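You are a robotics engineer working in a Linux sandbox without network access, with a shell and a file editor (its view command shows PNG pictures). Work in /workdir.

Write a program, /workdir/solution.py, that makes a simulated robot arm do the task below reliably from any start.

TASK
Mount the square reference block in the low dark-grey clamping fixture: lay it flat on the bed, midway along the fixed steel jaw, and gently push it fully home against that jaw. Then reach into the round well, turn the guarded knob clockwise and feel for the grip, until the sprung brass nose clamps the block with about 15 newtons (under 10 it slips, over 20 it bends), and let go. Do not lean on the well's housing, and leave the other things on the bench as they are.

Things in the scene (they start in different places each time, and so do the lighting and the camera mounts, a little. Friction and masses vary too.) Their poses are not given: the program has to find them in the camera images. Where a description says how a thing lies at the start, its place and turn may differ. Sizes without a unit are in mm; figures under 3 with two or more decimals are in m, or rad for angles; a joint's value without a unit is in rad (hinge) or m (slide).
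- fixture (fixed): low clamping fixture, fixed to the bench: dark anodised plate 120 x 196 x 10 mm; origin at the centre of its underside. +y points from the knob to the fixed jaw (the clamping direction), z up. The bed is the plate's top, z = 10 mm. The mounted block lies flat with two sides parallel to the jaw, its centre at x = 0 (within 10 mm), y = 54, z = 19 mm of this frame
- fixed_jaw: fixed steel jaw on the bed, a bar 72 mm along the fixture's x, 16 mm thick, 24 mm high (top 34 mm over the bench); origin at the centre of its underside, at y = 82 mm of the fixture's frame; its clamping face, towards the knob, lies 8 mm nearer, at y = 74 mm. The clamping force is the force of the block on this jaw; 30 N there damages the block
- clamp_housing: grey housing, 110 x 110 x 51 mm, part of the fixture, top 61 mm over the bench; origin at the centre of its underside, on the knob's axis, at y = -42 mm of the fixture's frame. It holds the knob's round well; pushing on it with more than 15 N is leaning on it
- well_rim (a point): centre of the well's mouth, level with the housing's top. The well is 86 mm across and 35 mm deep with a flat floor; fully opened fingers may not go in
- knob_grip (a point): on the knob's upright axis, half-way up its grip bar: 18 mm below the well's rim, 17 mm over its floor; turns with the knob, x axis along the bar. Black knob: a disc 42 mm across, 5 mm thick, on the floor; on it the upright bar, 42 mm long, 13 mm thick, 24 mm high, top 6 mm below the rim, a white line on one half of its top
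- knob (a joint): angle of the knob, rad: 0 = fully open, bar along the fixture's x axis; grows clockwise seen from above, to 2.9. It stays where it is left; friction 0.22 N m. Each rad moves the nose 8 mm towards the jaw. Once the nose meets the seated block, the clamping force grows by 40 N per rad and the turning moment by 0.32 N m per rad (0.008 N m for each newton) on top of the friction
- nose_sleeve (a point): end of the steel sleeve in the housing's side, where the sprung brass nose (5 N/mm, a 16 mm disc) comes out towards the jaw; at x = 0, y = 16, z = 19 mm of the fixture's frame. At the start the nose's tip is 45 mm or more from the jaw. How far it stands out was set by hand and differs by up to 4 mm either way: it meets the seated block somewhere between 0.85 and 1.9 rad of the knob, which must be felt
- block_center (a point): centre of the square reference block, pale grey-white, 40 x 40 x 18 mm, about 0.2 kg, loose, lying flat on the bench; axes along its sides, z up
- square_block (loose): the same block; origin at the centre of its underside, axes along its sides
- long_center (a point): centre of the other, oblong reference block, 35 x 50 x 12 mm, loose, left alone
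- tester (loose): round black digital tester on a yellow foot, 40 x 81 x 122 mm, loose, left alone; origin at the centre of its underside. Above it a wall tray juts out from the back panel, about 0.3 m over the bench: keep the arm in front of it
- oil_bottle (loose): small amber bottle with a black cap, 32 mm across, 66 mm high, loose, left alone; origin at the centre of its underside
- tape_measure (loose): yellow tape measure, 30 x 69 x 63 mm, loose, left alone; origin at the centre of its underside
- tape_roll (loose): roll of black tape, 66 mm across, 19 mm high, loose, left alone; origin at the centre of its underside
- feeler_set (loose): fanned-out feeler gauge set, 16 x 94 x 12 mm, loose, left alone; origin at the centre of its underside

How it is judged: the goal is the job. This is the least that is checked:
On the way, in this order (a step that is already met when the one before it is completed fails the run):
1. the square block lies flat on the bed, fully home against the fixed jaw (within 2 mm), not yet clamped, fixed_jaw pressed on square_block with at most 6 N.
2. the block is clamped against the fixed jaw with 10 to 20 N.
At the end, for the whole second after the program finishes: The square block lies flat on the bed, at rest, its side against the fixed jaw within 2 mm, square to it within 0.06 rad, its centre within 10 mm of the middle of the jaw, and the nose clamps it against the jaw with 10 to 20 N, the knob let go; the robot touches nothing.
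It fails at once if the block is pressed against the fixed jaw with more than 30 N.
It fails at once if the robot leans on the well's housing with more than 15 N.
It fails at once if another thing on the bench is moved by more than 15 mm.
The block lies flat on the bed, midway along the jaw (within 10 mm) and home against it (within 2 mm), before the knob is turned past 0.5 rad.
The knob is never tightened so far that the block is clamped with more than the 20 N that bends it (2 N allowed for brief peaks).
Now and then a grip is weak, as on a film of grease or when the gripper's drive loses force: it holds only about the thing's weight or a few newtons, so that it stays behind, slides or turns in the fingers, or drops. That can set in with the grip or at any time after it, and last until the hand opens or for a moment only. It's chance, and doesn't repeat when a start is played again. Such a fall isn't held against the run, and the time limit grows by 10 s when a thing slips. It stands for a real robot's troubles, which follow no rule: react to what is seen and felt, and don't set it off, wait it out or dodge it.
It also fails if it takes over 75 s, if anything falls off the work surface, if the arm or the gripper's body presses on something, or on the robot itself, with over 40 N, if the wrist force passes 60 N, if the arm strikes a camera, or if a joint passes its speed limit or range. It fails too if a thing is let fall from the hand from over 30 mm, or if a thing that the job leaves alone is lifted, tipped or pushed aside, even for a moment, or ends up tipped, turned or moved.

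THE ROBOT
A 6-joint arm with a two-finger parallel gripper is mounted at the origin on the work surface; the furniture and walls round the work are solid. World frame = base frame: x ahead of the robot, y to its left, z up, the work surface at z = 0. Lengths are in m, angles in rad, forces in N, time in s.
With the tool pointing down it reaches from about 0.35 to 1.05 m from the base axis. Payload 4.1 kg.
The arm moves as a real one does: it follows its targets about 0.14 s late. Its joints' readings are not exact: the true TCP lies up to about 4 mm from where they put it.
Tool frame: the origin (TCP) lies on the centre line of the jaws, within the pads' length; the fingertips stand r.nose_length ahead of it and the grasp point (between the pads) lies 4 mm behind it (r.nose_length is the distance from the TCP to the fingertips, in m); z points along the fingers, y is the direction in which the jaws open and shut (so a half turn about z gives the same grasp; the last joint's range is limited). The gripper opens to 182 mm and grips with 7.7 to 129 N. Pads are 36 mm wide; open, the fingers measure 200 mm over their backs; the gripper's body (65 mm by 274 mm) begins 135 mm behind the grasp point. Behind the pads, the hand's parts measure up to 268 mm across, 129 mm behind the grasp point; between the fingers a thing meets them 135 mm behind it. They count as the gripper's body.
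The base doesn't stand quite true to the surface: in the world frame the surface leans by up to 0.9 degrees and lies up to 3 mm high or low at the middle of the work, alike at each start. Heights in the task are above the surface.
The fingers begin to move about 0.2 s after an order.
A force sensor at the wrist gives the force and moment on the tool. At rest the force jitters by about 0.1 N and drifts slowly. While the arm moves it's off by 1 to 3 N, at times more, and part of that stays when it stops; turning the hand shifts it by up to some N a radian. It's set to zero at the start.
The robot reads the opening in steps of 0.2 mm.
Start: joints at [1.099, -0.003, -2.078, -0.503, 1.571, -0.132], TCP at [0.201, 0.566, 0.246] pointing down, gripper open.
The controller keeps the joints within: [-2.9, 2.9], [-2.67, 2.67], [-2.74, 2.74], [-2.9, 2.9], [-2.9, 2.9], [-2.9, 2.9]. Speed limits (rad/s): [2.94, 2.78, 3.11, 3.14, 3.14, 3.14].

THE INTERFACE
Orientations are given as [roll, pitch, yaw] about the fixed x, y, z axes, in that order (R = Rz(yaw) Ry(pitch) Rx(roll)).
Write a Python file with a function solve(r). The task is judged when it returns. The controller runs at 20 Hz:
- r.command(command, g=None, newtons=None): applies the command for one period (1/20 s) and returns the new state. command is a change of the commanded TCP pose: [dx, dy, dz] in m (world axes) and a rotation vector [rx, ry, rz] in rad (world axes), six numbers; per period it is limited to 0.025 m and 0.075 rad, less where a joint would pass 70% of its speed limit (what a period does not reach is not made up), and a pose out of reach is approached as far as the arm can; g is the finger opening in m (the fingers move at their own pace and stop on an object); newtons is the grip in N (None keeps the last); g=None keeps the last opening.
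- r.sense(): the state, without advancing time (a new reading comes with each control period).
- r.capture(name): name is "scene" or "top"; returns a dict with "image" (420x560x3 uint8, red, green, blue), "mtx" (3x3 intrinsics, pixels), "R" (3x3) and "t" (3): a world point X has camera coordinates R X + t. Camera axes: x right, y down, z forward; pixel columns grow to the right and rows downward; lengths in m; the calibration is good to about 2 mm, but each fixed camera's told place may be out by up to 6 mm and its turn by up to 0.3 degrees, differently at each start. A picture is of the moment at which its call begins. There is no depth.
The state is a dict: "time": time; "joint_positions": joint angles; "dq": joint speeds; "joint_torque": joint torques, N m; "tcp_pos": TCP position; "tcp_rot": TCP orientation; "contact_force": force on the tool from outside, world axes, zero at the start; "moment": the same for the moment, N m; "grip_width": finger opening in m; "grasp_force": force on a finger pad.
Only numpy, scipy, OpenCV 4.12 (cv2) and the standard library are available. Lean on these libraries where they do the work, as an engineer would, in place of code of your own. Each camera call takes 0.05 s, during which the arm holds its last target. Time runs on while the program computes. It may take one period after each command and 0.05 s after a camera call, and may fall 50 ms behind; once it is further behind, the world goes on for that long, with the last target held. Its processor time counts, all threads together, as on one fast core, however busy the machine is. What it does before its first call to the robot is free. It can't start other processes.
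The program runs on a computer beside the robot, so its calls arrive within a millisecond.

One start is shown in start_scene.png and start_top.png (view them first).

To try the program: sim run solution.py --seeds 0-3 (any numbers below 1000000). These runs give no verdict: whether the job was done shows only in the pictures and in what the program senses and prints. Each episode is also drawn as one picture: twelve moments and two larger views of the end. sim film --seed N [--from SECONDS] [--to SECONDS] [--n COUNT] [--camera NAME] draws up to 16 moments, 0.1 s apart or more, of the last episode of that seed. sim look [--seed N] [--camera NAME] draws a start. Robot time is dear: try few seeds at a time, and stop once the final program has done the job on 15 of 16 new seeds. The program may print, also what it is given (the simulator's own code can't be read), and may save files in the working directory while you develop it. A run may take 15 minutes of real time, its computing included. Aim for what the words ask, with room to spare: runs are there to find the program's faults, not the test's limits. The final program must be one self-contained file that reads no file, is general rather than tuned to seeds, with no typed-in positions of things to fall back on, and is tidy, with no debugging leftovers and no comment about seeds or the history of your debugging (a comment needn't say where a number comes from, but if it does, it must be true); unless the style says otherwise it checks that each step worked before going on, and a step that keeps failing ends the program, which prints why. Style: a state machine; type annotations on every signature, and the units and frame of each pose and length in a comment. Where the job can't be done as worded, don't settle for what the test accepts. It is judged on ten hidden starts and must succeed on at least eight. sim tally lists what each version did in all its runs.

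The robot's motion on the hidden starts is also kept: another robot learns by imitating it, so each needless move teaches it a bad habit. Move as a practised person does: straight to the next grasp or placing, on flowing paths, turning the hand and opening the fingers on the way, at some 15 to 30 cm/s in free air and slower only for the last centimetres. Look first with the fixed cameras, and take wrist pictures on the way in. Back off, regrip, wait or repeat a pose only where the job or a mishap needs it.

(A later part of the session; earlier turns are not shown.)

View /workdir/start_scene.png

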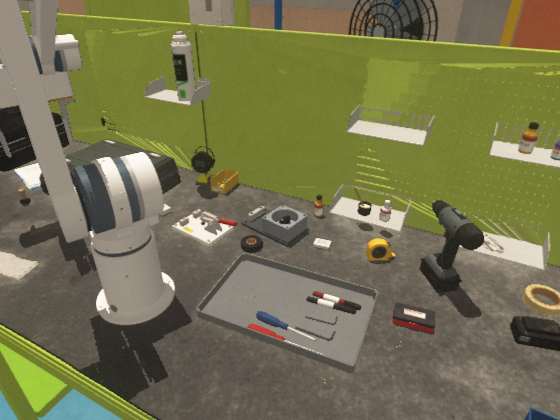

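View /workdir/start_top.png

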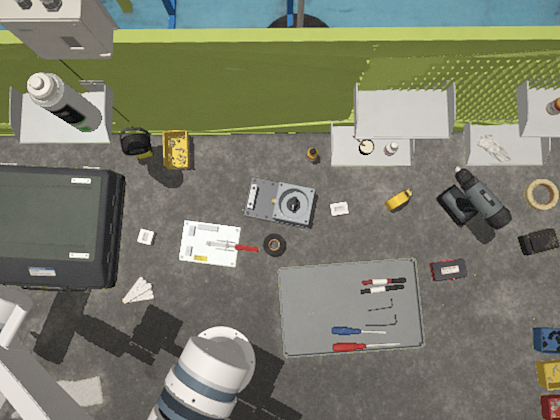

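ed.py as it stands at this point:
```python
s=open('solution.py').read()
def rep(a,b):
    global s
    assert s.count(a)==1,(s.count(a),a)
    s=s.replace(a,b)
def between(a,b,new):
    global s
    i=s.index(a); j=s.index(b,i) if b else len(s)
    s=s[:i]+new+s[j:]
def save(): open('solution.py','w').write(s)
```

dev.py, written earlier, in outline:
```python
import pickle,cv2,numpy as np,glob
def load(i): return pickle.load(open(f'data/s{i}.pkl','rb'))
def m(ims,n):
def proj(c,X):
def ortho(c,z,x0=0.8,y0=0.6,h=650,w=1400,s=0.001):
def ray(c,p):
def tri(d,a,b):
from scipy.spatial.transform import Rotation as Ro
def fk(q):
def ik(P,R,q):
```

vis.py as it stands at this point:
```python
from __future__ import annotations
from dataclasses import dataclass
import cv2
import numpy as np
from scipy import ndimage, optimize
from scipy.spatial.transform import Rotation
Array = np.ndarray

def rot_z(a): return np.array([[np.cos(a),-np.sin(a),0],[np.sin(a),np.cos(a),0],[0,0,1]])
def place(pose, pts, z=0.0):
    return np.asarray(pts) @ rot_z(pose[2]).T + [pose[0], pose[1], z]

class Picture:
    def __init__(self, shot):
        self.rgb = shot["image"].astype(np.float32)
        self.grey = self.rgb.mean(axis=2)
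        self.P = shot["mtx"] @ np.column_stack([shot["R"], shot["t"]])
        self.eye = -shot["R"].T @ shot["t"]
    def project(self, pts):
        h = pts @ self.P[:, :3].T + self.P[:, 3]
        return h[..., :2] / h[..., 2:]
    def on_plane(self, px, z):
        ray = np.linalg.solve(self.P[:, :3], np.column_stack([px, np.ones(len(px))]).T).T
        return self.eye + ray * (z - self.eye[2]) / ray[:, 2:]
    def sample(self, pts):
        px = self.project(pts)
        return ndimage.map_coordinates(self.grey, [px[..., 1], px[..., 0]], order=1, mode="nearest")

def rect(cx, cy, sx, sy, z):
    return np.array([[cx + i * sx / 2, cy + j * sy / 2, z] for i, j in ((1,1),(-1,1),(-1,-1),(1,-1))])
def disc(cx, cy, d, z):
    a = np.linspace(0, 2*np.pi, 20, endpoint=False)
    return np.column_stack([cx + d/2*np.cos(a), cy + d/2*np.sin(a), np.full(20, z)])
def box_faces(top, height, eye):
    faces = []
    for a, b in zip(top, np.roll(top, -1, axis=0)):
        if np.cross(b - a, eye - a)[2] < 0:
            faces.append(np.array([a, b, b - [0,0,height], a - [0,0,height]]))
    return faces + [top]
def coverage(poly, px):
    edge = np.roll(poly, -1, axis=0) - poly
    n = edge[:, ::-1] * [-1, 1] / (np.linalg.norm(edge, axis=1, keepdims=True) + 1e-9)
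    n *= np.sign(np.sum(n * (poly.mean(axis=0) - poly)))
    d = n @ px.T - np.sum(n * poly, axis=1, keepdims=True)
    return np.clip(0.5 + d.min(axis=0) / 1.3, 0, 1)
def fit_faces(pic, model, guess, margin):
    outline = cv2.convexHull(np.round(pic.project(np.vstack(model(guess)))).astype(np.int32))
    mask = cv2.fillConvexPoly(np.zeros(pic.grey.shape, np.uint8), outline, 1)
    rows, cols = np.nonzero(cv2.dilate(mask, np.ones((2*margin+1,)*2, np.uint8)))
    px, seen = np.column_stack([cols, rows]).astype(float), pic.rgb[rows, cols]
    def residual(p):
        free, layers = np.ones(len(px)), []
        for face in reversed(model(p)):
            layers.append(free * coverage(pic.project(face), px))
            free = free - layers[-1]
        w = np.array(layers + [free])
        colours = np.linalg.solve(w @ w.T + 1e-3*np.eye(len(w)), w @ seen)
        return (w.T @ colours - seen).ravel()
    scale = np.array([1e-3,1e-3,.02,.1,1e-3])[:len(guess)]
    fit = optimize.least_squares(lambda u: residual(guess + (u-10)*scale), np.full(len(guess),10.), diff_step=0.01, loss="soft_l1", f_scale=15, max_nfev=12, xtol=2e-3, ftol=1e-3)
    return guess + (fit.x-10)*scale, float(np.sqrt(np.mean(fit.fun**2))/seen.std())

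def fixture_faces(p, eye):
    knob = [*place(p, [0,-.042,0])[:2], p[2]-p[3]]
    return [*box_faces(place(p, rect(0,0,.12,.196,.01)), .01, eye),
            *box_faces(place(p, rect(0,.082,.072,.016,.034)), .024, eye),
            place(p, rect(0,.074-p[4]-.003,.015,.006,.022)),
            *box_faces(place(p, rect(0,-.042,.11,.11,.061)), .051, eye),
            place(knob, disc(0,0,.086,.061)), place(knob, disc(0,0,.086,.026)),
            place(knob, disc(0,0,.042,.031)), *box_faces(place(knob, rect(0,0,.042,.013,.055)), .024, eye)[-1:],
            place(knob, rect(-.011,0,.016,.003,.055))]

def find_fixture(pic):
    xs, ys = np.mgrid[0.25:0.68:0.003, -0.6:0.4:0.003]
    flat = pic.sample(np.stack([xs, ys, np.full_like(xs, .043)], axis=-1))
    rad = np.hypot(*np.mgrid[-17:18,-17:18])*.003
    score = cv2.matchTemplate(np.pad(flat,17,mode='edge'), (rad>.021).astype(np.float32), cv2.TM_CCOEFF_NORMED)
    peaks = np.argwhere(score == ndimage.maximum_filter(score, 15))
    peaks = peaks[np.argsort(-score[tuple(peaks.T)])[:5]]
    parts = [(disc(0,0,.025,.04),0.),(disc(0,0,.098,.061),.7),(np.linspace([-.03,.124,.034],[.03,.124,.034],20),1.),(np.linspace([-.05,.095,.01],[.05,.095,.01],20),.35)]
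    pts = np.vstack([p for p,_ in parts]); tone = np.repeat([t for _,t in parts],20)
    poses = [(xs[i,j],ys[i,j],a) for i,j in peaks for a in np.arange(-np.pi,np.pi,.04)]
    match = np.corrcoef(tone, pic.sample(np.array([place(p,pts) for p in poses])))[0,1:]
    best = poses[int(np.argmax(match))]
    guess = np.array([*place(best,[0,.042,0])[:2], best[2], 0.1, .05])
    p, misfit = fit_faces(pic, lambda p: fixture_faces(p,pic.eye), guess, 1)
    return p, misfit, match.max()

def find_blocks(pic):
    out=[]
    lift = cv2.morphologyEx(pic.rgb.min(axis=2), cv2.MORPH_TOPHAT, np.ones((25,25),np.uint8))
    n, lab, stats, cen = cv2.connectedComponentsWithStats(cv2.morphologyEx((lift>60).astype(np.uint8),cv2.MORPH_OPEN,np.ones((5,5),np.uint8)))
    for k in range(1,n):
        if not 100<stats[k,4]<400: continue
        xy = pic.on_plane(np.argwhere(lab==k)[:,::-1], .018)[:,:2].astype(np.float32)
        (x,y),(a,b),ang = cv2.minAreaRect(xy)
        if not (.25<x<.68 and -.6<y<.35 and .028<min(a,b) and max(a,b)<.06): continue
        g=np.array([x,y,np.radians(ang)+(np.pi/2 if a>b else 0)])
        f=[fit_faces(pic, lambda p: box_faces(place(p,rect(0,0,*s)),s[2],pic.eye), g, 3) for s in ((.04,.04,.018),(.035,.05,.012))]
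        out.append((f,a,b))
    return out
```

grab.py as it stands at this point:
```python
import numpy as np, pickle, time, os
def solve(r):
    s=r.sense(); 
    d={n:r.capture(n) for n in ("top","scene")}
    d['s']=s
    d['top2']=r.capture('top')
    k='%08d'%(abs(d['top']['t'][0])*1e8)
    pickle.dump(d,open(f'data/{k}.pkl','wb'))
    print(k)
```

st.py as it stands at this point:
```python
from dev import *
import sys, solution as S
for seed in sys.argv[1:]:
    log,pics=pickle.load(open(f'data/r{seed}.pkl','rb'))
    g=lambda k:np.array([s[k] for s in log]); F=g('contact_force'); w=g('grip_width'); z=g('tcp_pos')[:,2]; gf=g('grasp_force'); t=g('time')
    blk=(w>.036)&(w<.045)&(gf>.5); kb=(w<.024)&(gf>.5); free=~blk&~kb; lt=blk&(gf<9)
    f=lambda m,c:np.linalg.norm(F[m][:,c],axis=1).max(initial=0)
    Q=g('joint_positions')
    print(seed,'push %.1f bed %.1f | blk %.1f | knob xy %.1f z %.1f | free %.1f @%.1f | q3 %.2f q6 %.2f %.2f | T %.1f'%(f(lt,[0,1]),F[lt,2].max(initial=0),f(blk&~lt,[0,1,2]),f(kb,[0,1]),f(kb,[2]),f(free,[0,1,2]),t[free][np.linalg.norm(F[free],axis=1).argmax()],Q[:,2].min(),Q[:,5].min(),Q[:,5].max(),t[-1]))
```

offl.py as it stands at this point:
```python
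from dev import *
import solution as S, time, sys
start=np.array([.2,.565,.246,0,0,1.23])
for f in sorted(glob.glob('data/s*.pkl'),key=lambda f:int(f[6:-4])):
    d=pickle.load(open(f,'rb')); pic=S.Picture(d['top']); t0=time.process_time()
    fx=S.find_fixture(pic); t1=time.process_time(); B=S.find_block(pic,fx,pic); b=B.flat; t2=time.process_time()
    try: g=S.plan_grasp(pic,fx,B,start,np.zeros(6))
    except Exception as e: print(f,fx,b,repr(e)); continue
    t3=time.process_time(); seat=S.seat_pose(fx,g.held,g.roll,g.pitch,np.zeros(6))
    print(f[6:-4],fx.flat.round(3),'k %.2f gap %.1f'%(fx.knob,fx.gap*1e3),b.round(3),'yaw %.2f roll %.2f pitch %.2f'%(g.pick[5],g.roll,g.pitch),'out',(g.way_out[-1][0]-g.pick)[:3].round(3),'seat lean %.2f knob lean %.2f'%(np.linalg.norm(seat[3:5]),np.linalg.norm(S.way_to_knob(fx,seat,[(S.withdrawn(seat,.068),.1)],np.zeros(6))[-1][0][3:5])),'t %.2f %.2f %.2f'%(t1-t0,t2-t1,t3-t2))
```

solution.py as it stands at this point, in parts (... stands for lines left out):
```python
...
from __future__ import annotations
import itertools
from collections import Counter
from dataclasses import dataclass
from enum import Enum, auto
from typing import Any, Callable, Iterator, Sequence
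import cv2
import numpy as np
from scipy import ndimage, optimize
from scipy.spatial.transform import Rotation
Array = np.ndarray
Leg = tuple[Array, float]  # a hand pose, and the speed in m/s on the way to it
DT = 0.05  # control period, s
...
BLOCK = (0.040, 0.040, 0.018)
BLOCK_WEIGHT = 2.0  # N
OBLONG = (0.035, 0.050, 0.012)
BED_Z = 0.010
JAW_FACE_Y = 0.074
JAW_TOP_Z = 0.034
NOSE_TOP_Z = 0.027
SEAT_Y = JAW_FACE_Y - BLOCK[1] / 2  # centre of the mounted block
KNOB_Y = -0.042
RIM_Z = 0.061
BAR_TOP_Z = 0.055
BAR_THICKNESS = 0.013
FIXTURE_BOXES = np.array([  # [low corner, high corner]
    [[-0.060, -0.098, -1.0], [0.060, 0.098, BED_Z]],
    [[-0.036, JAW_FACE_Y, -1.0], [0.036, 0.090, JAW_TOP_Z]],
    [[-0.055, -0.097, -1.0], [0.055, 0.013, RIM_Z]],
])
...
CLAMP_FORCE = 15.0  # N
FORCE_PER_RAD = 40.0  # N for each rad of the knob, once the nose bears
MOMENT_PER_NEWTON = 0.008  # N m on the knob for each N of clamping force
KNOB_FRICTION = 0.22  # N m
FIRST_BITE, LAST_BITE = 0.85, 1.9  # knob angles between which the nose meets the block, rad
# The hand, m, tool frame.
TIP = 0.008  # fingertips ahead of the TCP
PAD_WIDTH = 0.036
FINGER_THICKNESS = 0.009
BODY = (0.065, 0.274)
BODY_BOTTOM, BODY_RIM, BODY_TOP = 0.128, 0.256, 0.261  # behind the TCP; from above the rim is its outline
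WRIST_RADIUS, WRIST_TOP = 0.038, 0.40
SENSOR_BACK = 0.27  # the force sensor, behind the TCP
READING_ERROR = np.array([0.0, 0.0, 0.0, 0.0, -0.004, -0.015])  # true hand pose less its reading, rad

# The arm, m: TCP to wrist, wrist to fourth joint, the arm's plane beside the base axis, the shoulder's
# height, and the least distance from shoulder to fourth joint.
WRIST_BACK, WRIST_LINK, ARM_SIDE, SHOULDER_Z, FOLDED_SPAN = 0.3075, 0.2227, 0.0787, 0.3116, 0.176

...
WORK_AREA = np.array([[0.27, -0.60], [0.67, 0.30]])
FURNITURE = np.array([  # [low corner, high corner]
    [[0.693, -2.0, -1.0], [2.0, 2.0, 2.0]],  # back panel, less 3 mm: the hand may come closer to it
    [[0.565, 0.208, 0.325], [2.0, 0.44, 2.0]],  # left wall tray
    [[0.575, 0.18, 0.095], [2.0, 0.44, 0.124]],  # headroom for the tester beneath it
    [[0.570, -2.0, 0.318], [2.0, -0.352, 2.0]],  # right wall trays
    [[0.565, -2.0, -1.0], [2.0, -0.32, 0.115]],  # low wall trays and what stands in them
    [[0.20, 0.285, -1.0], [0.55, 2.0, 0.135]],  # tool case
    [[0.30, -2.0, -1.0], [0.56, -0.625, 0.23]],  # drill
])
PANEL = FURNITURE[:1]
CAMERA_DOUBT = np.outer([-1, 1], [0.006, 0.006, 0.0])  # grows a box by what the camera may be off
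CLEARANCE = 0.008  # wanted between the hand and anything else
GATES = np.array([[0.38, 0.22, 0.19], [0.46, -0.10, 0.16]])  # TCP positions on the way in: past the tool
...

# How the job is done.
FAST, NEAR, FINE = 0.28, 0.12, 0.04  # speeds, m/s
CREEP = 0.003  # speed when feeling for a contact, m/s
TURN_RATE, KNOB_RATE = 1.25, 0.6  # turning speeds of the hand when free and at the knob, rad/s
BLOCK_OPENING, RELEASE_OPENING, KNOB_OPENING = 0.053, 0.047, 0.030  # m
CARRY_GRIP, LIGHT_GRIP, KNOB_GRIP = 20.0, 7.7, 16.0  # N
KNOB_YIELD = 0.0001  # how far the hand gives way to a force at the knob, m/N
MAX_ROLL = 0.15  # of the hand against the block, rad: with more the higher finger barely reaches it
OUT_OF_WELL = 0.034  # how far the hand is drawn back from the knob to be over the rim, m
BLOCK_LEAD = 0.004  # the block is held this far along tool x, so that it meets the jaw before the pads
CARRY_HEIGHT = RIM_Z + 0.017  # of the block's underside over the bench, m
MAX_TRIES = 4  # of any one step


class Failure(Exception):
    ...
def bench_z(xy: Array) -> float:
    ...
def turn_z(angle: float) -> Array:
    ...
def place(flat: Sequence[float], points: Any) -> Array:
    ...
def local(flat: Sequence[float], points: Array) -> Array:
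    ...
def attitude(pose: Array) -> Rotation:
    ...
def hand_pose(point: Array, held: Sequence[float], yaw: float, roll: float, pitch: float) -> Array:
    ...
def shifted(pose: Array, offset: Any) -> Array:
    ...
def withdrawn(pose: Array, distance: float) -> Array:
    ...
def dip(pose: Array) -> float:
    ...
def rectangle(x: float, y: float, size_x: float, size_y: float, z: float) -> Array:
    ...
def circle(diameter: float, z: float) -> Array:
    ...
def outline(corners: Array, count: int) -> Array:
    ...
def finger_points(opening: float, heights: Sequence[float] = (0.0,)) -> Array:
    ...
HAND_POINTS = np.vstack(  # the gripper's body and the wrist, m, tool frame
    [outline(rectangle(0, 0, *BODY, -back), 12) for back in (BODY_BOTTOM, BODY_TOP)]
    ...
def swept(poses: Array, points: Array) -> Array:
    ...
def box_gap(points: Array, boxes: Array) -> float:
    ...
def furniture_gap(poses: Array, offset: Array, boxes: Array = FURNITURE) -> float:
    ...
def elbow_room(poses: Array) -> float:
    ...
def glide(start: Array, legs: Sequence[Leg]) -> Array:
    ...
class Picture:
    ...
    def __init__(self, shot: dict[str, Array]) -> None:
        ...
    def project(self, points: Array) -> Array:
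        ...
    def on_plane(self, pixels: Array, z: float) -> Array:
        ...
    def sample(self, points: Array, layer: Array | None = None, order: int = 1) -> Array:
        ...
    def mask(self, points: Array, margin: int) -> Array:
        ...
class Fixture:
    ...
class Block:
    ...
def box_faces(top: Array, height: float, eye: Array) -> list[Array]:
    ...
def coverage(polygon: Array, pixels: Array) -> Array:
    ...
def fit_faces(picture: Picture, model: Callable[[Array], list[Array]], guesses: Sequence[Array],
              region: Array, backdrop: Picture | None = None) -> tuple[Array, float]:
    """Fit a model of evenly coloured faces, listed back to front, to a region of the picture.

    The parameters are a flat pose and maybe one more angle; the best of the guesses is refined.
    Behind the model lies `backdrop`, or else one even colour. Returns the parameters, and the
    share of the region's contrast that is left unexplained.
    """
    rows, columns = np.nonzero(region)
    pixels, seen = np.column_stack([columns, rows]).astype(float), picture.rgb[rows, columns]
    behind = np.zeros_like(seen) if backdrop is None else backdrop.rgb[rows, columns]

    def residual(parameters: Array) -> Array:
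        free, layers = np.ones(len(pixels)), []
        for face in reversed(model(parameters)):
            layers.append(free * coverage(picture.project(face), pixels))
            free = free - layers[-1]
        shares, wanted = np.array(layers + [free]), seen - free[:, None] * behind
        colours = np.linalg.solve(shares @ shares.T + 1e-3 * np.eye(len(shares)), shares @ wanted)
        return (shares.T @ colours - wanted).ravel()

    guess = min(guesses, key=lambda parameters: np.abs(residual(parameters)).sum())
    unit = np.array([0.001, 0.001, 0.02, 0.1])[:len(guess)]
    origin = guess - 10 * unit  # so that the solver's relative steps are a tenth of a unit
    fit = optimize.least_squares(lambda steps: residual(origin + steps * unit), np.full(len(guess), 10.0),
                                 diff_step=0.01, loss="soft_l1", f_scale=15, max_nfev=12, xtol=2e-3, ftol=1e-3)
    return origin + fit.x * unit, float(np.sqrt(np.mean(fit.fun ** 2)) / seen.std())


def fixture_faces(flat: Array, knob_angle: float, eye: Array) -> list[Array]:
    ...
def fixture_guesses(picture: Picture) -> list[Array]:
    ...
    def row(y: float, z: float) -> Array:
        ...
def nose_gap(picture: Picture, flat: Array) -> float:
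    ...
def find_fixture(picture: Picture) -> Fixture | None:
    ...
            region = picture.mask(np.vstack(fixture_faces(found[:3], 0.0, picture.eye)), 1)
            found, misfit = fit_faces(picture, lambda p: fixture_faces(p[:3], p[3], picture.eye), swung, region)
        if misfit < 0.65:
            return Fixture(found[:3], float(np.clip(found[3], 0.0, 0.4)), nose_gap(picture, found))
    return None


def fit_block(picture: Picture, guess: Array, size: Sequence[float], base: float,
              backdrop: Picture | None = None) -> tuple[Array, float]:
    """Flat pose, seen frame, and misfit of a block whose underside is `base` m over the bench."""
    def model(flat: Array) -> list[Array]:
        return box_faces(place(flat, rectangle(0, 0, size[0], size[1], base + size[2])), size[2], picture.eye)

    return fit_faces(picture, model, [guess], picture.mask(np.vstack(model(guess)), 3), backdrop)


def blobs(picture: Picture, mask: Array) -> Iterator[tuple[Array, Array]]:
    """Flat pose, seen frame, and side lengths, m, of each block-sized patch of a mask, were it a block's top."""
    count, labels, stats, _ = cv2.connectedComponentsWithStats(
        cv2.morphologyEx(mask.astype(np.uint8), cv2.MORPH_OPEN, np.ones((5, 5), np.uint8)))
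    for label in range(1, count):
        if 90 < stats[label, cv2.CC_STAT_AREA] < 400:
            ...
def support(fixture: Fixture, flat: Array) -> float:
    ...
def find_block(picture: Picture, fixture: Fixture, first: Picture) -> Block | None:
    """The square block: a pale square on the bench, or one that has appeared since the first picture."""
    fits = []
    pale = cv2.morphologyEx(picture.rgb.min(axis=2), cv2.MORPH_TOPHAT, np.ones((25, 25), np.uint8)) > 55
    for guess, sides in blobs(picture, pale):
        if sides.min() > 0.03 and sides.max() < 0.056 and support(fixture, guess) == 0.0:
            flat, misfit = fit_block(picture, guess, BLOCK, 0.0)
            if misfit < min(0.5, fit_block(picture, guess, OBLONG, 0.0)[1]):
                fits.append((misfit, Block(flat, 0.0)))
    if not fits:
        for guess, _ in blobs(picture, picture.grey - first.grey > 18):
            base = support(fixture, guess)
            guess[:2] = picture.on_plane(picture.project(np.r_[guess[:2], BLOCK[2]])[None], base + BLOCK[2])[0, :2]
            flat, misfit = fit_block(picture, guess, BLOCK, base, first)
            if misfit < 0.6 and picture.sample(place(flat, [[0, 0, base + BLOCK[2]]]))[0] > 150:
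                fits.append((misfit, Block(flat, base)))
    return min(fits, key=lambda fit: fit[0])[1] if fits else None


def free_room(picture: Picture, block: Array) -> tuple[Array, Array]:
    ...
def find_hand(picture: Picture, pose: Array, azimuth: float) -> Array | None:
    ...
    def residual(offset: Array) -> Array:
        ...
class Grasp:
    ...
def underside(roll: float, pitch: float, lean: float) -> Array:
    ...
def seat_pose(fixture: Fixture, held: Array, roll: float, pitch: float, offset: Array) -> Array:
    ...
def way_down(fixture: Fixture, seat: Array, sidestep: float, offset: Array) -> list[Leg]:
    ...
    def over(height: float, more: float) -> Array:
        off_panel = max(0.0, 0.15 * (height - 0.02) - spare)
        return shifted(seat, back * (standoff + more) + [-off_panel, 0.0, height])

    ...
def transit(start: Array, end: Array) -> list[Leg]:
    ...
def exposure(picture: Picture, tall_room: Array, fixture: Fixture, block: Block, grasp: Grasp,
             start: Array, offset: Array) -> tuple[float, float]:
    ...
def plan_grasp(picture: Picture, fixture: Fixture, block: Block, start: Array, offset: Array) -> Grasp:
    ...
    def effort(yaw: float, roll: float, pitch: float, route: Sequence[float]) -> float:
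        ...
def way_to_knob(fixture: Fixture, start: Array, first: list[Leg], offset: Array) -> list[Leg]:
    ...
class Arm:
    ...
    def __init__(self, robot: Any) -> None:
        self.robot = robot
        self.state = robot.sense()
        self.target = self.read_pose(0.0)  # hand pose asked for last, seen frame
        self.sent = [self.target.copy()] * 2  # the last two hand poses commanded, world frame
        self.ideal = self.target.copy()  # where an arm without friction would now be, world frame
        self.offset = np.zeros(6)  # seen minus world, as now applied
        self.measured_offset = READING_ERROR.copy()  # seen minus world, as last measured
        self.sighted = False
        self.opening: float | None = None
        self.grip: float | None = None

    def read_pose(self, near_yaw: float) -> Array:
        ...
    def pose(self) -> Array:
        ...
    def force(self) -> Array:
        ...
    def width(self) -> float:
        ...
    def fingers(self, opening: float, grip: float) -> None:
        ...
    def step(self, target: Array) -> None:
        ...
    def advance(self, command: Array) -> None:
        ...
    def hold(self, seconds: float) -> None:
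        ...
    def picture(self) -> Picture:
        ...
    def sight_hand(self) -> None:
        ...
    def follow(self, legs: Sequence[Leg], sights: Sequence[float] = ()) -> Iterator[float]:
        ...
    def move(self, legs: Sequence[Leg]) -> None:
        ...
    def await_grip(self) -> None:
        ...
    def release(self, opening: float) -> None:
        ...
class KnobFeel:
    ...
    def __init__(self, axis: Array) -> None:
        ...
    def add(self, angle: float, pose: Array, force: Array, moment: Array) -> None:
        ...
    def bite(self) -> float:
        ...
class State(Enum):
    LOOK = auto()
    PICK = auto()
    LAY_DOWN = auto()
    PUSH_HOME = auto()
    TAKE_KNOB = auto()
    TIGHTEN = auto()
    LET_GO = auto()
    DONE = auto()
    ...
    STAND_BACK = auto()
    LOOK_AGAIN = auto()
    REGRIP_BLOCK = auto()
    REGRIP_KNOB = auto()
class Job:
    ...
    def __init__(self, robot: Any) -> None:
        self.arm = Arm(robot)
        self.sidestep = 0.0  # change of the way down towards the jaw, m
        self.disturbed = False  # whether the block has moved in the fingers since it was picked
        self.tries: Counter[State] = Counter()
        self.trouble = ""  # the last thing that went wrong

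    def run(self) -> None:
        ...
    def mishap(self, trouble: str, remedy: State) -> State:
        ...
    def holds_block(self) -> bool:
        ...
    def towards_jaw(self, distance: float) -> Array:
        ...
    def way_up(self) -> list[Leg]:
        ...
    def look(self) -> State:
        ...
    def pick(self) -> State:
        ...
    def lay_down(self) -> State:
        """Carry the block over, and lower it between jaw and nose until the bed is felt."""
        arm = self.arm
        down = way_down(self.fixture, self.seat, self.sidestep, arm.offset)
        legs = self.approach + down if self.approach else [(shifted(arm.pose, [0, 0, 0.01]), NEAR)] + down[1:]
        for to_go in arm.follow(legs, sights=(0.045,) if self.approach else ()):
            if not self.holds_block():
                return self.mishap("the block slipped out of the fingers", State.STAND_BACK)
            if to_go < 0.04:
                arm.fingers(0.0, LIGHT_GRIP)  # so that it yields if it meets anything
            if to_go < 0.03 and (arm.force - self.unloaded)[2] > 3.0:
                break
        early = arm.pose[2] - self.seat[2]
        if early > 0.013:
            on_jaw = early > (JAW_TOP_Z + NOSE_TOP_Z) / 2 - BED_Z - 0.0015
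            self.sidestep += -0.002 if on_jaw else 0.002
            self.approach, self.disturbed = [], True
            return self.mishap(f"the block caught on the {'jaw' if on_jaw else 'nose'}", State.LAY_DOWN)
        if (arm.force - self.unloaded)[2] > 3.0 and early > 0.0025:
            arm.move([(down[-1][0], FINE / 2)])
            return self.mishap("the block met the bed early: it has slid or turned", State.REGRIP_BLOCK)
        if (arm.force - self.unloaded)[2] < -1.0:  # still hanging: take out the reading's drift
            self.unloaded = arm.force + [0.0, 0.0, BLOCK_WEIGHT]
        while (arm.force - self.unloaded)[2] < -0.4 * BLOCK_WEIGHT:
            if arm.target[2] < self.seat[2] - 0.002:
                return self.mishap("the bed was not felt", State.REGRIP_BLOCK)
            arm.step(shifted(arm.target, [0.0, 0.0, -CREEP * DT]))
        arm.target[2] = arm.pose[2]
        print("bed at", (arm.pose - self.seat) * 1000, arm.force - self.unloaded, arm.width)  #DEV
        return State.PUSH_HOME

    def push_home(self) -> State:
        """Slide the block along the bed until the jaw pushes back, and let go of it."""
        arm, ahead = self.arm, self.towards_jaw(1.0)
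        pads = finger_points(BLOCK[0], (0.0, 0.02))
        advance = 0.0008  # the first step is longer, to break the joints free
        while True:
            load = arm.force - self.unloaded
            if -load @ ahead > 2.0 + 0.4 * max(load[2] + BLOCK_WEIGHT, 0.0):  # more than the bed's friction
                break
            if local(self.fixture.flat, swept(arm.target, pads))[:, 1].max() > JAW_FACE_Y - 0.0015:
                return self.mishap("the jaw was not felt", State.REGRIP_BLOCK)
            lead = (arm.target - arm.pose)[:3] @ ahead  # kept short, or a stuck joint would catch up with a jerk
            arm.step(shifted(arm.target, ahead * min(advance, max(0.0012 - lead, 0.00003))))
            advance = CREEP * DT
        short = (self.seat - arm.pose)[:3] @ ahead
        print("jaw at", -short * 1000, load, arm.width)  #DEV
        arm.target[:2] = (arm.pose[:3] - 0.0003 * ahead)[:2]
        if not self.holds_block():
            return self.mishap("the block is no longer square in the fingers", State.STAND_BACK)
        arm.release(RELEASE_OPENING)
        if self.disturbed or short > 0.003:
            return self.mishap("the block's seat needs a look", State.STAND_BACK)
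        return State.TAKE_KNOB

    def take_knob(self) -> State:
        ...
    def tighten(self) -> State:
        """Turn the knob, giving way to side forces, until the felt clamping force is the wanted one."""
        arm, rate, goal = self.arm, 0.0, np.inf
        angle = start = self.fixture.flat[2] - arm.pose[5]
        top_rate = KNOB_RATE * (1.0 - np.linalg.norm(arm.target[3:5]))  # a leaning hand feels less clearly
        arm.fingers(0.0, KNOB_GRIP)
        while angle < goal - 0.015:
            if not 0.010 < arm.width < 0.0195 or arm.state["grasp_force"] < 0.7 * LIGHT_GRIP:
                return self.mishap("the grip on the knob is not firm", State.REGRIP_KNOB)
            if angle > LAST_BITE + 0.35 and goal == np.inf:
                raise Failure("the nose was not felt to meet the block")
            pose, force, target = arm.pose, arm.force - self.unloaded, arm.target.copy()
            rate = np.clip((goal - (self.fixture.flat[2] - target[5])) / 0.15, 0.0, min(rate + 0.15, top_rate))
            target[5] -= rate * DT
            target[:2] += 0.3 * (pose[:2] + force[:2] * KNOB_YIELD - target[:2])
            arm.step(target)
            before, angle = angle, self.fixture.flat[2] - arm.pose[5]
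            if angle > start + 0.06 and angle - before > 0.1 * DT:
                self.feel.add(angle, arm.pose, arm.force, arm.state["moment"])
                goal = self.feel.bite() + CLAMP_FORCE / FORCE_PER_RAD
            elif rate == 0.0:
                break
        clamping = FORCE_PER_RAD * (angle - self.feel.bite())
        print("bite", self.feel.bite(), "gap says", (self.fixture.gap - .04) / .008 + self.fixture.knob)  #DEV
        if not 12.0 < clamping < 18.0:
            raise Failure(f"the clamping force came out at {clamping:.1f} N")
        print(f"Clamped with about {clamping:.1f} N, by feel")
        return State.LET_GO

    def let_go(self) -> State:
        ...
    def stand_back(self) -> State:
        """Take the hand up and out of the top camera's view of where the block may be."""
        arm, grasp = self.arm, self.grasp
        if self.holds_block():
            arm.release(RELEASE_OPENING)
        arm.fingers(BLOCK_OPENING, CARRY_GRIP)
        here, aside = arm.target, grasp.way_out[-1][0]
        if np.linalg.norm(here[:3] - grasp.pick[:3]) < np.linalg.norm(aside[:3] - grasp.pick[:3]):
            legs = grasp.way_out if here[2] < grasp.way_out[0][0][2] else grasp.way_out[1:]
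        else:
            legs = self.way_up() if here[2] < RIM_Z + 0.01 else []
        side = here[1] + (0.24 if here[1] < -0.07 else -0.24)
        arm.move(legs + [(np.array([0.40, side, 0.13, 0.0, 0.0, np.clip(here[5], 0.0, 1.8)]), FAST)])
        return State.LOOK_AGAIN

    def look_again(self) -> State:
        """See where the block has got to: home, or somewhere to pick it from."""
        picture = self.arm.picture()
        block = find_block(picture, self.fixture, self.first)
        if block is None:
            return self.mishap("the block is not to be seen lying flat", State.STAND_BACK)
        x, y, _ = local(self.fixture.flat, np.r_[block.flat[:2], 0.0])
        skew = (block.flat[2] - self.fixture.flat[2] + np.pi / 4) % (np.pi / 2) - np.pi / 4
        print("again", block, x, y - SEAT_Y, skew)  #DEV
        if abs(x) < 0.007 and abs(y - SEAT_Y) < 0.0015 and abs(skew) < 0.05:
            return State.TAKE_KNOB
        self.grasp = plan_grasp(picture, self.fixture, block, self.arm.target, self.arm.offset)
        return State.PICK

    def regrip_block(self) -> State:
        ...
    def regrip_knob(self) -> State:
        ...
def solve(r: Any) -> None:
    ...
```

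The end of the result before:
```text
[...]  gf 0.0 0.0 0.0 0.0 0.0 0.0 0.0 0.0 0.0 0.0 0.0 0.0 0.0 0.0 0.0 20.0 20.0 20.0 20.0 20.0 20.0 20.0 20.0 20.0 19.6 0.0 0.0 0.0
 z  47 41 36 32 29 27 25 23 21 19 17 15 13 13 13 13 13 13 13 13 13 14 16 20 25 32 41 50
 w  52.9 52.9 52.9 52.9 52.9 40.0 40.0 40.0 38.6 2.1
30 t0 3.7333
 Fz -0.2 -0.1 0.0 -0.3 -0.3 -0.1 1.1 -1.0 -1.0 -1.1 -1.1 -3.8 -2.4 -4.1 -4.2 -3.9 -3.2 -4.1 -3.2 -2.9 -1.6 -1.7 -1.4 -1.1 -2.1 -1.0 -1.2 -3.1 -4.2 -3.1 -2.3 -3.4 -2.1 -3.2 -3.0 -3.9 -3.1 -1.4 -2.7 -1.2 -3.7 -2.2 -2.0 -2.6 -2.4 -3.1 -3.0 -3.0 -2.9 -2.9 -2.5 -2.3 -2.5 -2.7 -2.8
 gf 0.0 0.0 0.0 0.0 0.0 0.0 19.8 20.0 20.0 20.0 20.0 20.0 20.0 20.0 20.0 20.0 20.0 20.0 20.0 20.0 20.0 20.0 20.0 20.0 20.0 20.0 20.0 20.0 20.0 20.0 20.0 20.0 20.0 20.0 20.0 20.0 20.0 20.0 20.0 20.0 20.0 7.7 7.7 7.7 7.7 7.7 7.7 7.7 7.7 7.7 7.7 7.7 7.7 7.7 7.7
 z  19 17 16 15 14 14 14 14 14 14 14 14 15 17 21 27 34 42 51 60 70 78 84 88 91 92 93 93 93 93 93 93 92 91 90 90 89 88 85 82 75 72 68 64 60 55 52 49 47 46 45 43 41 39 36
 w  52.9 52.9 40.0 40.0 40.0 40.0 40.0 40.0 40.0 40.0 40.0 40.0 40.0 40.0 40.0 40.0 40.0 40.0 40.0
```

```bash
cd /workdir; export OMP_NUM_THREADS=1 OPENBLAS_NUM_THREADS=1; python3 - <<'E'
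from ed import *
# fit without a backdrop
rep('''              region: Array, backdrop: Picture | None = None) -> tuple[Array, float]:''','''              region: Array) -> tuple[Array, float]:''')
rep('''    Behind the model lies `backdrop`, or else one even colour. Returns the parameters, and the
    share of the region's contrast that is left unexplained.
''','''    Returns the parameters, and the share of the region's contrast that is left unexplained.
''')
rep("    behind = np.zeros_like(seen) if backdrop is None else backdrop.rgb[rows, columns]\n","")
rep("shares, wanted = np.array(layers + [free]), seen - free[:, None] * behind","shares = np.array(layers + [free])")
rep("shares @ wanted)","shares @ seen)"); rep("colours - wanted)","colours - seen)")
between("def fit_block(","def blobs",'''def fit_block(picture: Picture, guess: Array, size: Sequence[float], base: float,
              behind: Sequence[Array] = ()) -> tuple[Array, float]:
    """Flat pose, seen frame, and misfit of a block `base` m over the bench, in front of some faces."""
    def faces(flat: Array) -> list[Array]:
        return box_faces(place(flat, rectangle(0, 0, size[0], size[1], base + size[2])), size[2], picture.eye)

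    return fit_faces(picture, lambda flat: [*behind, *faces(flat)], [guess], picture.mask(np.vstack(faces(guess)), 3))


''')
rep('''fit_block(picture, guess, BLOCK, base, first)
            if misfit < 0.6 and picture.sample(place(flat, [[0, 0, base + BLOCK[2]]]))[0] > 150:''','''fit_block(picture, guess, BLOCK, base, fixture_faces(fixture.flat, fixture.knob, picture.eye))
            if base > 0.0 and misfit < 0.6:''')
rep("0.15 * (height - 0.02)","0.2 * (height - 0.01)")
rep("        self.sent = [self.target.copy()] * 2","        self.sent = [shifted(self.target, START_SAG)] * 2")
rep("SENSOR_BACK =","START_SAG = (0.0001, 0.0003, 0.0006)  # commanded TCP less its reading at the start, world axes\nSENSOR_BACK =")
between("        if (arm.force - self.unloaded)[2] > 3.0 and early","    def push_home",'''        if (arm.force - self.unloaded)[2] > 3.0 and early > 0.0025:
            print(f"{arm.state['time']:.1f} s: the block has slid or turned in the fingers; pressing it flat")
            arm.move([(shifted(down[-1][0], [0.0, 0.0, -0.001]), FINE / 2)])
        elif (arm.force - self.unloaded)[2] < -1.0:  # still hanging: take out the reading's drift
            self.unloaded = arm.force + [0.0, 0.0, BLOCK_WEIGHT]
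        while (arm.force - self.unloaded)[2] < -0.4 * BLOCK_WEIGHT:
            if arm.target[2] < self.seat[2] - 0.002:
                return self.mishap("the bed was not felt", State.REGRIP_BLOCK)
            arm.step(shifted(arm.target, [0.0, 0.0, -CREEP * DT]))
        arm.target[2] = arm.pose[2] + 0.0002
        print("bed at", (arm.pose - self.seat) * 1000, arm.force - self.unloaded, arm.width)  #DEV
        return State.PUSH_HOME

''')
rep('''            arm.step(shifted(arm.target, ahead * min(advance, max(0.0012 - lead, 0.00003))))
''','''            ease = np.clip(2e-5 * load[2], 0.0, max(arm.pose[2] + 0.0008 - arm.target[2], 0.0))  # off the bed
            arm.step(shifted(arm.target, ahead * min(advance, max(0.0012 - lead, 0.00003)) + [0.0, 0.0, ease]))
''')
rep('''            target[:2] += 0.3 * (pose[:2] + force[:2] * KNOB_YIELD - target[:2])''','''            target[:3] += 0.3 * (pose[:3] + KNOB_YIELD * (force - np.clip(force, -KNOB_SLACK, KNOB_SLACK)) - target[:3])''')
rep("KNOB_YIELD = 0.0001  # how far the hand gives way to a force at the knob, m/N\n","KNOB_SLACK = np.array([3.0, 3.0, 6.0])  # forces at the knob that are put up with, N, world axes\nKNOB_YIELD = np.array([1.2e-4, 1.2e-4, 4e-5])  # how far the hand gives way to more, m/N\n")
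between("        side = here[1] +","        return State.LOOK_AGAIN",'''        if not self.viewpoints:
            away = 1.0 if here[1] < -0.07 else -1.0
            self.viewpoints = [float(np.clip(here[1] + away * step, -0.40, 0.17)) for step in (0.24, 0.36, -0.24)]
        viewpoint = np.array([0.40, self.viewpoints.pop(0), 0.13, 0.0, 0.0, np.clip(here[5], 0.0, 1.8)])
        arm.move(legs + [(viewpoint, FAST)])
''')
rep("        x, y, _ = local(","        self.viewpoints = []\n        x, y, _ = local(")
rep("abs(y - SEAT_Y) < 0.0015 and abs(skew) < 0.05","abs(y - SEAT_Y) < 0.0018 and abs(skew) < 0.05")
rep("        self.tries: Counter","        self.viewpoints: list[float] = []  # TCP y, m, of the places still to stand back to\n        self.tries: Counter")
rep("short > 0.003:","short > 0.004:")
save()
E
sim run grab.py --seeds 100-147 > grab.log; python3 - <<'E'
import re,os
for s,k in re.findall(r'seed (\d+):.*?printed:\s+(\d+)',open('grab.log').read(),re.S): os.rename(f'data/{k}.pkl',f'data/s{s}.pkl')
from dev import *
import solution as S
for seed in (0,15,17,19,20,23,26):
    log,pics=pickle.load(open(f'data/r{seed}.pkl','rb')); first=S.Picture(pics[0]['top']); fx=S.find_fixture(first)
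    for p in pics[1:-2]:
        if abs(p['s']['tcp_pos'][2]-.13)<.008 and abs(p['s']['tcp_pos'][0]-.4)<.01:
            b=S.find_block(S.Picture(p['top']),fx,first); print(seed,None if b is None else ((S.local(fx.flat,np.r_[b.flat[:2],0])[:2]-[0,.054])*1e3,b.base,(b.flat[2]-fx.flat[2]+np.pi/4)%(np.pi/2)-np.pi/4))
o=[]
for seed in (0,3,8,12,15,17,20,22,24,25,26,27,28,29):
    log,pics=pickle.load(open(f'data/r{seed}.pkl','rb')); P=np.array([s['tcp_pos'] for s in log]); R=Ro.from_euler('xyz',[s['tcp_rot'] for s in log]).as_matrix()
    X=(S.HAND_POINTS@R.transpose(0,2,1)+P[:,None]); g=.6906-X[:,:,0].max(1); o.append((seed,round(g.min()*1e3,1),round(log[g.argmin()]['time'],1),round(S.box_gap(X.reshape(-1,3),S.FURNITURE[1:])*1e3,1)))
print(*[tuple(map(float,x)) for x in o])
E
sed -i 's/fx=S.find_fixture(pic); t1=time.process_time(); B=S.find_block(pic,fx,pic); b=B.flat;/fx=S.find_fixture(pic); t1=time.process_time(); B=S.find_block(pic,fx,pic) if fx else None; b=B and B.flat;/' offl.py; python3 offl.py | tail -48
```

```text
0 (array([-1.0193, -0.4657]), np.float64(0.01), np.float64(-0.006865520317147933))
15 (array([-0.5117, -0.6347]), np.float64(0.01), np.float64(-0.02212806356920094))
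17 (array([ 0.9707, -1.6528]), np.float64(0.01), np.float64(0.0329286265753197))
19 (array([-2.0453, -0.4515]), np.float64(0.01), np.float64(0.014842917676638034))
20 (array([-3.0511,  1.243 ]), np.float64(0.01), np.float64(-0.010764796233495133))
20 None
20 (array([-3.003 ,  1.2873]), np.float64(0.01), np.float64(-0.010584946576485788))
20 None
23 (array([-119.7386, -243.5439]), 0.0, np.float64(-0.057531969803496175))
23 (array([-0.1659, -1.1744]), np.float64(0.01), np.float64(0.004405194899445686))
26 (array([-0.8419,  0.1275]), np.float64(0.01), np.float64(-0.0007848847610811838))
(0.0, 18.5, 6.9, 13.5) (3.0, 5.7, 10.7, 5.7) (8.0, 2.7, 6.5, 17.1) (12.0, 5.1, 9.9, 42.5) (15.0, 4.1, 10.8, 12.6) (17.0, 3.5, 6.8, 35.4) (20.0, 4.1, 8.8, 15.6) (22.0, 1.5, 6.7, 8.1) (24.0, 3.3, 17.3, 19.6) (25.0, 4.2, 8.8, 20.1) (26.0, 8.4, 16.8, 11.3) (27.0, 14.0, 17.1, 3.5) (28.0, 21.5, 7.9, 14.4) (29.0, 3.7, 17.8, 11.1)
100 [ 0.505 -0.05  -0.272] k 0.17 gap 49.1 [0.413 0.185 2.701] yaw 1.13 roll 0.00 pitch 0.00 out [0.    0.    0.078] seat lean 0.00 knob lean 0.00 t 0.37 0.20 0.10
101 [ 0.507 -0.091  0.061] k 0.02 gap 48.0 [ 0.434 -0.473  1.249] yaw 1.25 roll 0.00 pitch 0.00 out [-0.07  0.04  0.06] seat lean 0.00 knob lean 0.00 t 0.30 0.22 0.14
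102 [ 0.533 -0.067 -0.12 ] k 0.12 gap 46.6 [ 0.365 -0.304  0.507] yaw 0.51 roll 0.00 pitch 0.00 out [0.    0.    0.078] seat lean 0.00 knob lean 0.00 t 0.33 0.18 0.10
data/s103.pkl Fixture(flat=array([ 0.5232, -0.1641,  0.2185]), knob=0.20116939495765396, gap=0.051140189091687355) None AttributeError("'NoneType' object has no attribute 'flat'")
104 [ 0.481 -0.075 -0.224] k 0.16 gap 52.1 [0.488 0.114 1.018] yaw 1.02 roll 0.00 pitch 0.00 out [0.    0.    0.078] seat lean 0.00 knob lean 0.00 t 0.27 0.13 0.09
105 [ 0.522 -0.09   0.003] k 0.10 gap 51.7 [ 0.48  -0.281  0.977] yaw 0.98 roll 0.15 pitch 0.00 out [-0.01   0.007  0.077] seat lean 0.15 knob lean 0.00 t 0.23 0.13 0.12
106 [ 0.536 -0.133 -0.026] k 0.06 gap 52.5 [0.447 0.151 0.821] yaw 0.82 roll 0.00 pitch 0.00 out [0.    0.    0.078] seat lean 0.00 knob lean 0.00 t 0.25 0.15 0.09
107 [ 0.552 -0.088  0.14 ] k 0.08 gap 49.3 [ 0.499 -0.377  2.279] yaw 0.71 roll 0.00 pitch 0.16 out [-0.074  0.037  0.06 ] seat lean 0.16 knob lean 0.10 t 0.32 0.14 0.35
108 [ 0.532 -0.164 -0.085] k 0.04 gap 46.5 [ 0.341 -0.324  2.604] yaw 1.03 roll 0.00 pitch 0.00 out [0.    0.    0.078] seat lean 0.00 knob lean 0.00 t 0.31 0.12 0.09
109 [ 0.501 -0.133 -0.096] k 0.06 gap 48.7 [0.392 0.175 0.239] yaw 1.81 roll 0.00 pitch 0.00 out [0.    0.    0.078] seat lean 0.00 knob lean 0.00 t 0.30 0.11 0.09
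110 [ 0.573 -0.119  0.004] k 0.07 gap 50.7 [0.445 0.136 2.092] yaw 2.09 roll 0.15 pitch 0.00 out [-0.01  -0.006  0.077] seat lean 0.16 knob lean 0.20 t 0.31 0.17 0.09
111 [ 0.544 -0.069  0.084] k 0.02 gap 51.2 [0.473 0.095 2.349] yaw 0.78 roll 0.00 pitch 0.00 out [0.    0.    0.078] seat lean 0.00 knob lean 0.03 t 0.29 0.20 0.09
112 [ 0.57  -0.027 -0.285] k 0.20 gap 45.4 [0.468 0.16  1.631] yaw 1.63 roll 0.15 pitch 0.00 out [-0.012 -0.001  0.077] seat lean 0.26 knob lean 0.10 t 0.31 0.11 0.10
113 [ 0.528 -0.094  0.067] k 0.10 gap 52.8 [ 0.518 -0.41   1.047] yaw -0.52 roll 0.00 pitch 0.00 out [-0.07  0.04  0.06] seat lean 0.00 knob lean 0.00 t 0.29 0.14 0.53
114 [ 0.53  -0.165  0.122] k 0.08 gap 52.1 [0.484 0.043 0.304] yaw 1.87 roll 0.08 pitch 0.00 out [-0.006 -0.002  0.078] seat lean 0.08 knob lean 0.00 t 0.27 0.14 0.10
115 [ 0.575 -0.193  0.192] k 0.05 gap 51.6 [ 0.409 -0.26   1.742] yaw 1.74 roll 0.14 pitch 0.00 out [-0.011 -0.002  0.077] seat lean 0.14 knob lean 0.29 t 0.31 0.13 0.09
116 [ 0.519 -0.084  0.267] k 0.19 gap 53.4 [ 0.363 -0.267  2.263] yaw 0.69 roll 0.00 pitch 0.00 out [0.    0.    0.078] seat lean 0.00 knob lean 0.00 t 0.29 0.16 0.11
117 [ 0.48  -0.075 -0.086] k 0.18 gap 46.2 [ 0.478 -0.283  0.51 ] yaw 0.51 roll 0.00 pitch 0.00 out [-0.05   0.     0.078] seat lean 0.00 knob lean 0.00 t 0.32 0.13 0.11
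118 [ 0.507 -0.028 -0.171] k 0.17 gap 50.2 [ 0.45  -0.415  2.711] yaw 1.14 roll 0.15 pitch 0.00 out [-0.011  0.005  0.077] seat lean 0.15 knob lean 0.00 t 0.35 0.22 0.16
119 [ 0.575 -0.148 -0.214] k 0.11 gap 49.0 [0.524 0.038 3.244] yaw 1.67 roll 0.15 pitch 0.00 out [-0.012 -0.001  0.077] seat lean 0.27 knob lean 0.16 t 0.31 0.15 0.12
120 [ 0.548 -0.202  0.096] k 0.01 gap 50.5 [0.462 0.22  0.751] yaw 0.75 roll 0.00 pitch 0.00 out [0.    0.    0.078] seat lean 0.00 knob lean 0.32 t 0.53 0.12 0.09
121 [ 0.585 -0.084  0.045] k 0.14 gap 47.8 [ 0.506 -0.369  1.527] yaw 1.53 roll 0.08 pitch 0.00 out [-0.122  0.06   0.034] seat lean 0.24 knob lean 0.30 t 0.22 0.17 0.21
122 [ 0.521 -0.165 -0.175] k 0.08 gap 47.8 [0.441 0.237 3.021] yaw 1.45 roll 0.00 pitch 0.00 out [-0.07 -0.04  0.06] seat lean 0.00 knob lean 0.00 t 0.31 0.13 0.11
123 [ 0.541 -0.056 -0.185] k 0.03 gap 48.8 [ 0.462 -0.3    0.927] yaw 0.93 roll 0.15 pitch 0.00 out [-0.009  0.007  0.077] seat lean 0.15 knob lean 0.00 t 0.33 0.10 0.12
124 [ 0.568 -0.124  0.146] k 0.04 gap 48.9 [0.453 0.145 2.577] yaw 1.01 roll 0.12 pitch 0.00 out [-0.008  0.005  0.077] seat lean 0.12 knob lean 0.22 t 0.27 0.11 0.10
125 [ 0.485 -0.109 -0.189] k 0.16 gap 51.2 [ 0.415 -0.489  0.548] yaw 0.55 roll 0.15 pitch 0.00 out [-0.006  0.01   0.077] seat lean 0.15 knob lean 0.00 t 0.32 0.10 0.11
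126 [ 0.514 -0.113  0.288] k 0.09 gap 52.6 [0.506 0.087 2.555] yaw 0.98 roll 0.00 pitch 0.00 out [0.    0.    0.078] seat lean 0.00 knob lean 0.00 t 0.29 0.13 0.09
127 [ 0.539 -0.174  0.247] k 0.09 gap 47.9 [0.382 0.193 2.473] yaw 0.90 roll 0.00 pitch 0.00 out [0.    0.    0.078] seat lean 0.00 knob lean 0.16 t 0.32 0.13 0.09
128 [ 0.565 -0.168 -0.056] k 0.12 gap 52.9 [0.53  0.048 2.559] yaw 0.99 roll 0.14 pitch 0.00 out [-0.009  0.006  0.077] seat lean 0.14 knob lean 0.13 t 0.26 0.13 0.10
129 [ 0.519 -0.051  0.237] k 0.18 gap 46.7 [ 0.478 -0.263  0.432] yaw 2.00 roll 0.00 pitch 0.00 out [0.    0.    0.078] seat lean 0.00 knob lean 0.00 t 0.32 0.17 0.10
130 [ 0.484 -0.145 -0.059] k 0.08 gap 47.2 [0.481 0.189 2.182] yaw 0.61 roll 0.00 pitch 0.00 out [0.    0.    0.078] seat lean 0.00 knob lean 0.00 t 0.29 0.17 0.09
131 [ 0.491 -0.025 -0.209] k 0.10 gap 49.7 [0.371 0.205 2.769] yaw 1.20 roll 0.00 pitch 0.00 out [0.    0.    0.078] seat lean 0.00 knob lean 0.00 t 0.39 0.20 0.10
132 [ 0.515 -0.078  0.229] k 0.12 gap 48.7 [0.48  0.153 1.134] yaw 1.13 roll 0.00 pitch 0.00 out [0.    0.    0.078] seat lean 0.00 knob lean 0.00 t 0.30 0.15 0.10
133 [ 0.596 -0.027  0.049] k 0.17 gap 51.9 [ 0.509 -0.396  1.033] yaw 1.03 roll 0.00 pitch 0.00 out [-0.12   0.06   0.034] seat lean 0.30 knob lean 0.36 t 0.33 0.16 0.34
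134 [ 0.478 -0.197  0.168] k 0.03 gap 48.5 [0.471 0.088 0.532] yaw 2.10 roll 0.08 pitch 0.00 out [-0.005 -0.003  0.078] seat lean 0.08 knob lean 0.00 t 0.37 0.15 0.10
135 [ 0.543 -0.189  0.299] k 0.14 gap 51.9 [0.503 0.099 2.551] yaw 0.98 roll 0.00 pitch 0.00 out [0.    0.    0.078] seat lean 0.00 knob lean 0.21 t 0.35 0.12 0.09
136 [ 0.525 -0.059 -0.069] k 0.09 gap 49.7 [ 0.547 -0.216  2.225] yaw 0.65 roll 0.08 pitch 0.00 out [-0.004  0.005  0.078] seat lean 0.08 knob lean 0.00 t 0.33 0.15 0.11
137 [ 0.568 -0.123  0.077] k 0.08 gap 52.5 [0.468 0.203 1.556] yaw 1.56 roll 0.15 pitch 0.00 out [-0.054  0.     0.078] seat lean 0.15 knob lean 0.19 t 0.32 0.19 0.19
138 [ 0.559 -0.174  0.268] k 0.07 gap 50.1 [ 0.406 -0.235  0.088] yaw 1.66 roll 0.01 pitch 0.00 out [-0.001 -0.     0.078] seat lean 0.01 knob lean 0.21 t 0.35 0.13 0.10
139 [ 0.49  -0.149 -0.253] k 0.24 gap 51.9 [ 0.53  -0.39   1.025] yaw -0.55 roll 0.00 pitch 0.16 out [-0.054  0.002  0.078] seat lean 0.16 knob lean 0.00 t 0.34 0.11 1.00
140 [ 0.57  -0.11  -0.157] k 0.12 gap 49.7 [0.497 0.066 2.088] yaw 2.09 roll 0.15 pitch 0.00 out [-0.01  -0.006  0.077] seat lean 0.22 knob lean 0.15 t 0.37 0.16 0.10
141 [ 0.567 -0.059 -0.191] k 0.19 gap 48.8 [ 0.417 -0.231  1.248] yaw 1.25 roll 0.08 pitch 0.00 out [-0.006  0.002  0.078] seat lean 0.22 knob lean 0.11 t 0.43 0.16 0.13
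142 [ 0.52  -0.074  0.276] k 0.13 gap 47.8 [0.503 0.242 0.409] yaw 1.98 roll 0.00 pitch 0.00 out [-0.12  -0.06   0.034] seat lean 0.00 knob lean 0.00 t 0.35 0.16 0.16
143 [ 0.498 -0.14   0.091] k 0.06 gap 47.9 [ 0.46  -0.379  2.654] yaw 1.08 roll 0.15 pitch 0.00 out [-0.01   0.005  0.077] seat lean 0.15 knob lean 0.00 t 0.30 0.18 0.14
144 [ 0.49  -0.11  -0.241] k 0.08 gap 48.4 [ 0.491 -0.387  2.535] yaw -0.61 roll 0.00 pitch 0.00 out [-0.05   0.     0.078] seat lean 0.00 knob lean 0.00 t 0.36 0.17 0.48
145 [ 0.543 -0.04  -0.175] k 0.12 gap 53.0 [ 0.468 -0.277  2.778] yaw 1.21 roll 0.15 pitch 0.00 out [-0.011  0.004  0.077] seat lean 0.15 knob lean 0.00 t 0.28 0.12 0.12
146 [ 0.539 -0.112 -0.088] k 0.15 gap 47.8 [ 0.42  -0.482  1.103] yaw 1.10 roll 0.00 pitch 0.00 out [-0.07  0.04  0.06] seat lean 0.00 knob lean 0.00 t 0.30 0.15 0.13
147 [ 0.511 -0.17   0.029] k 0.05 gap 53.2 [0.473 0.215 2.19 ] yaw 0.62 roll 0.00 pitch 0.00 out [0.    0.    0.078] seat lean 0.00 knob lean 0.00 t 0.30 0.17 0.10
```

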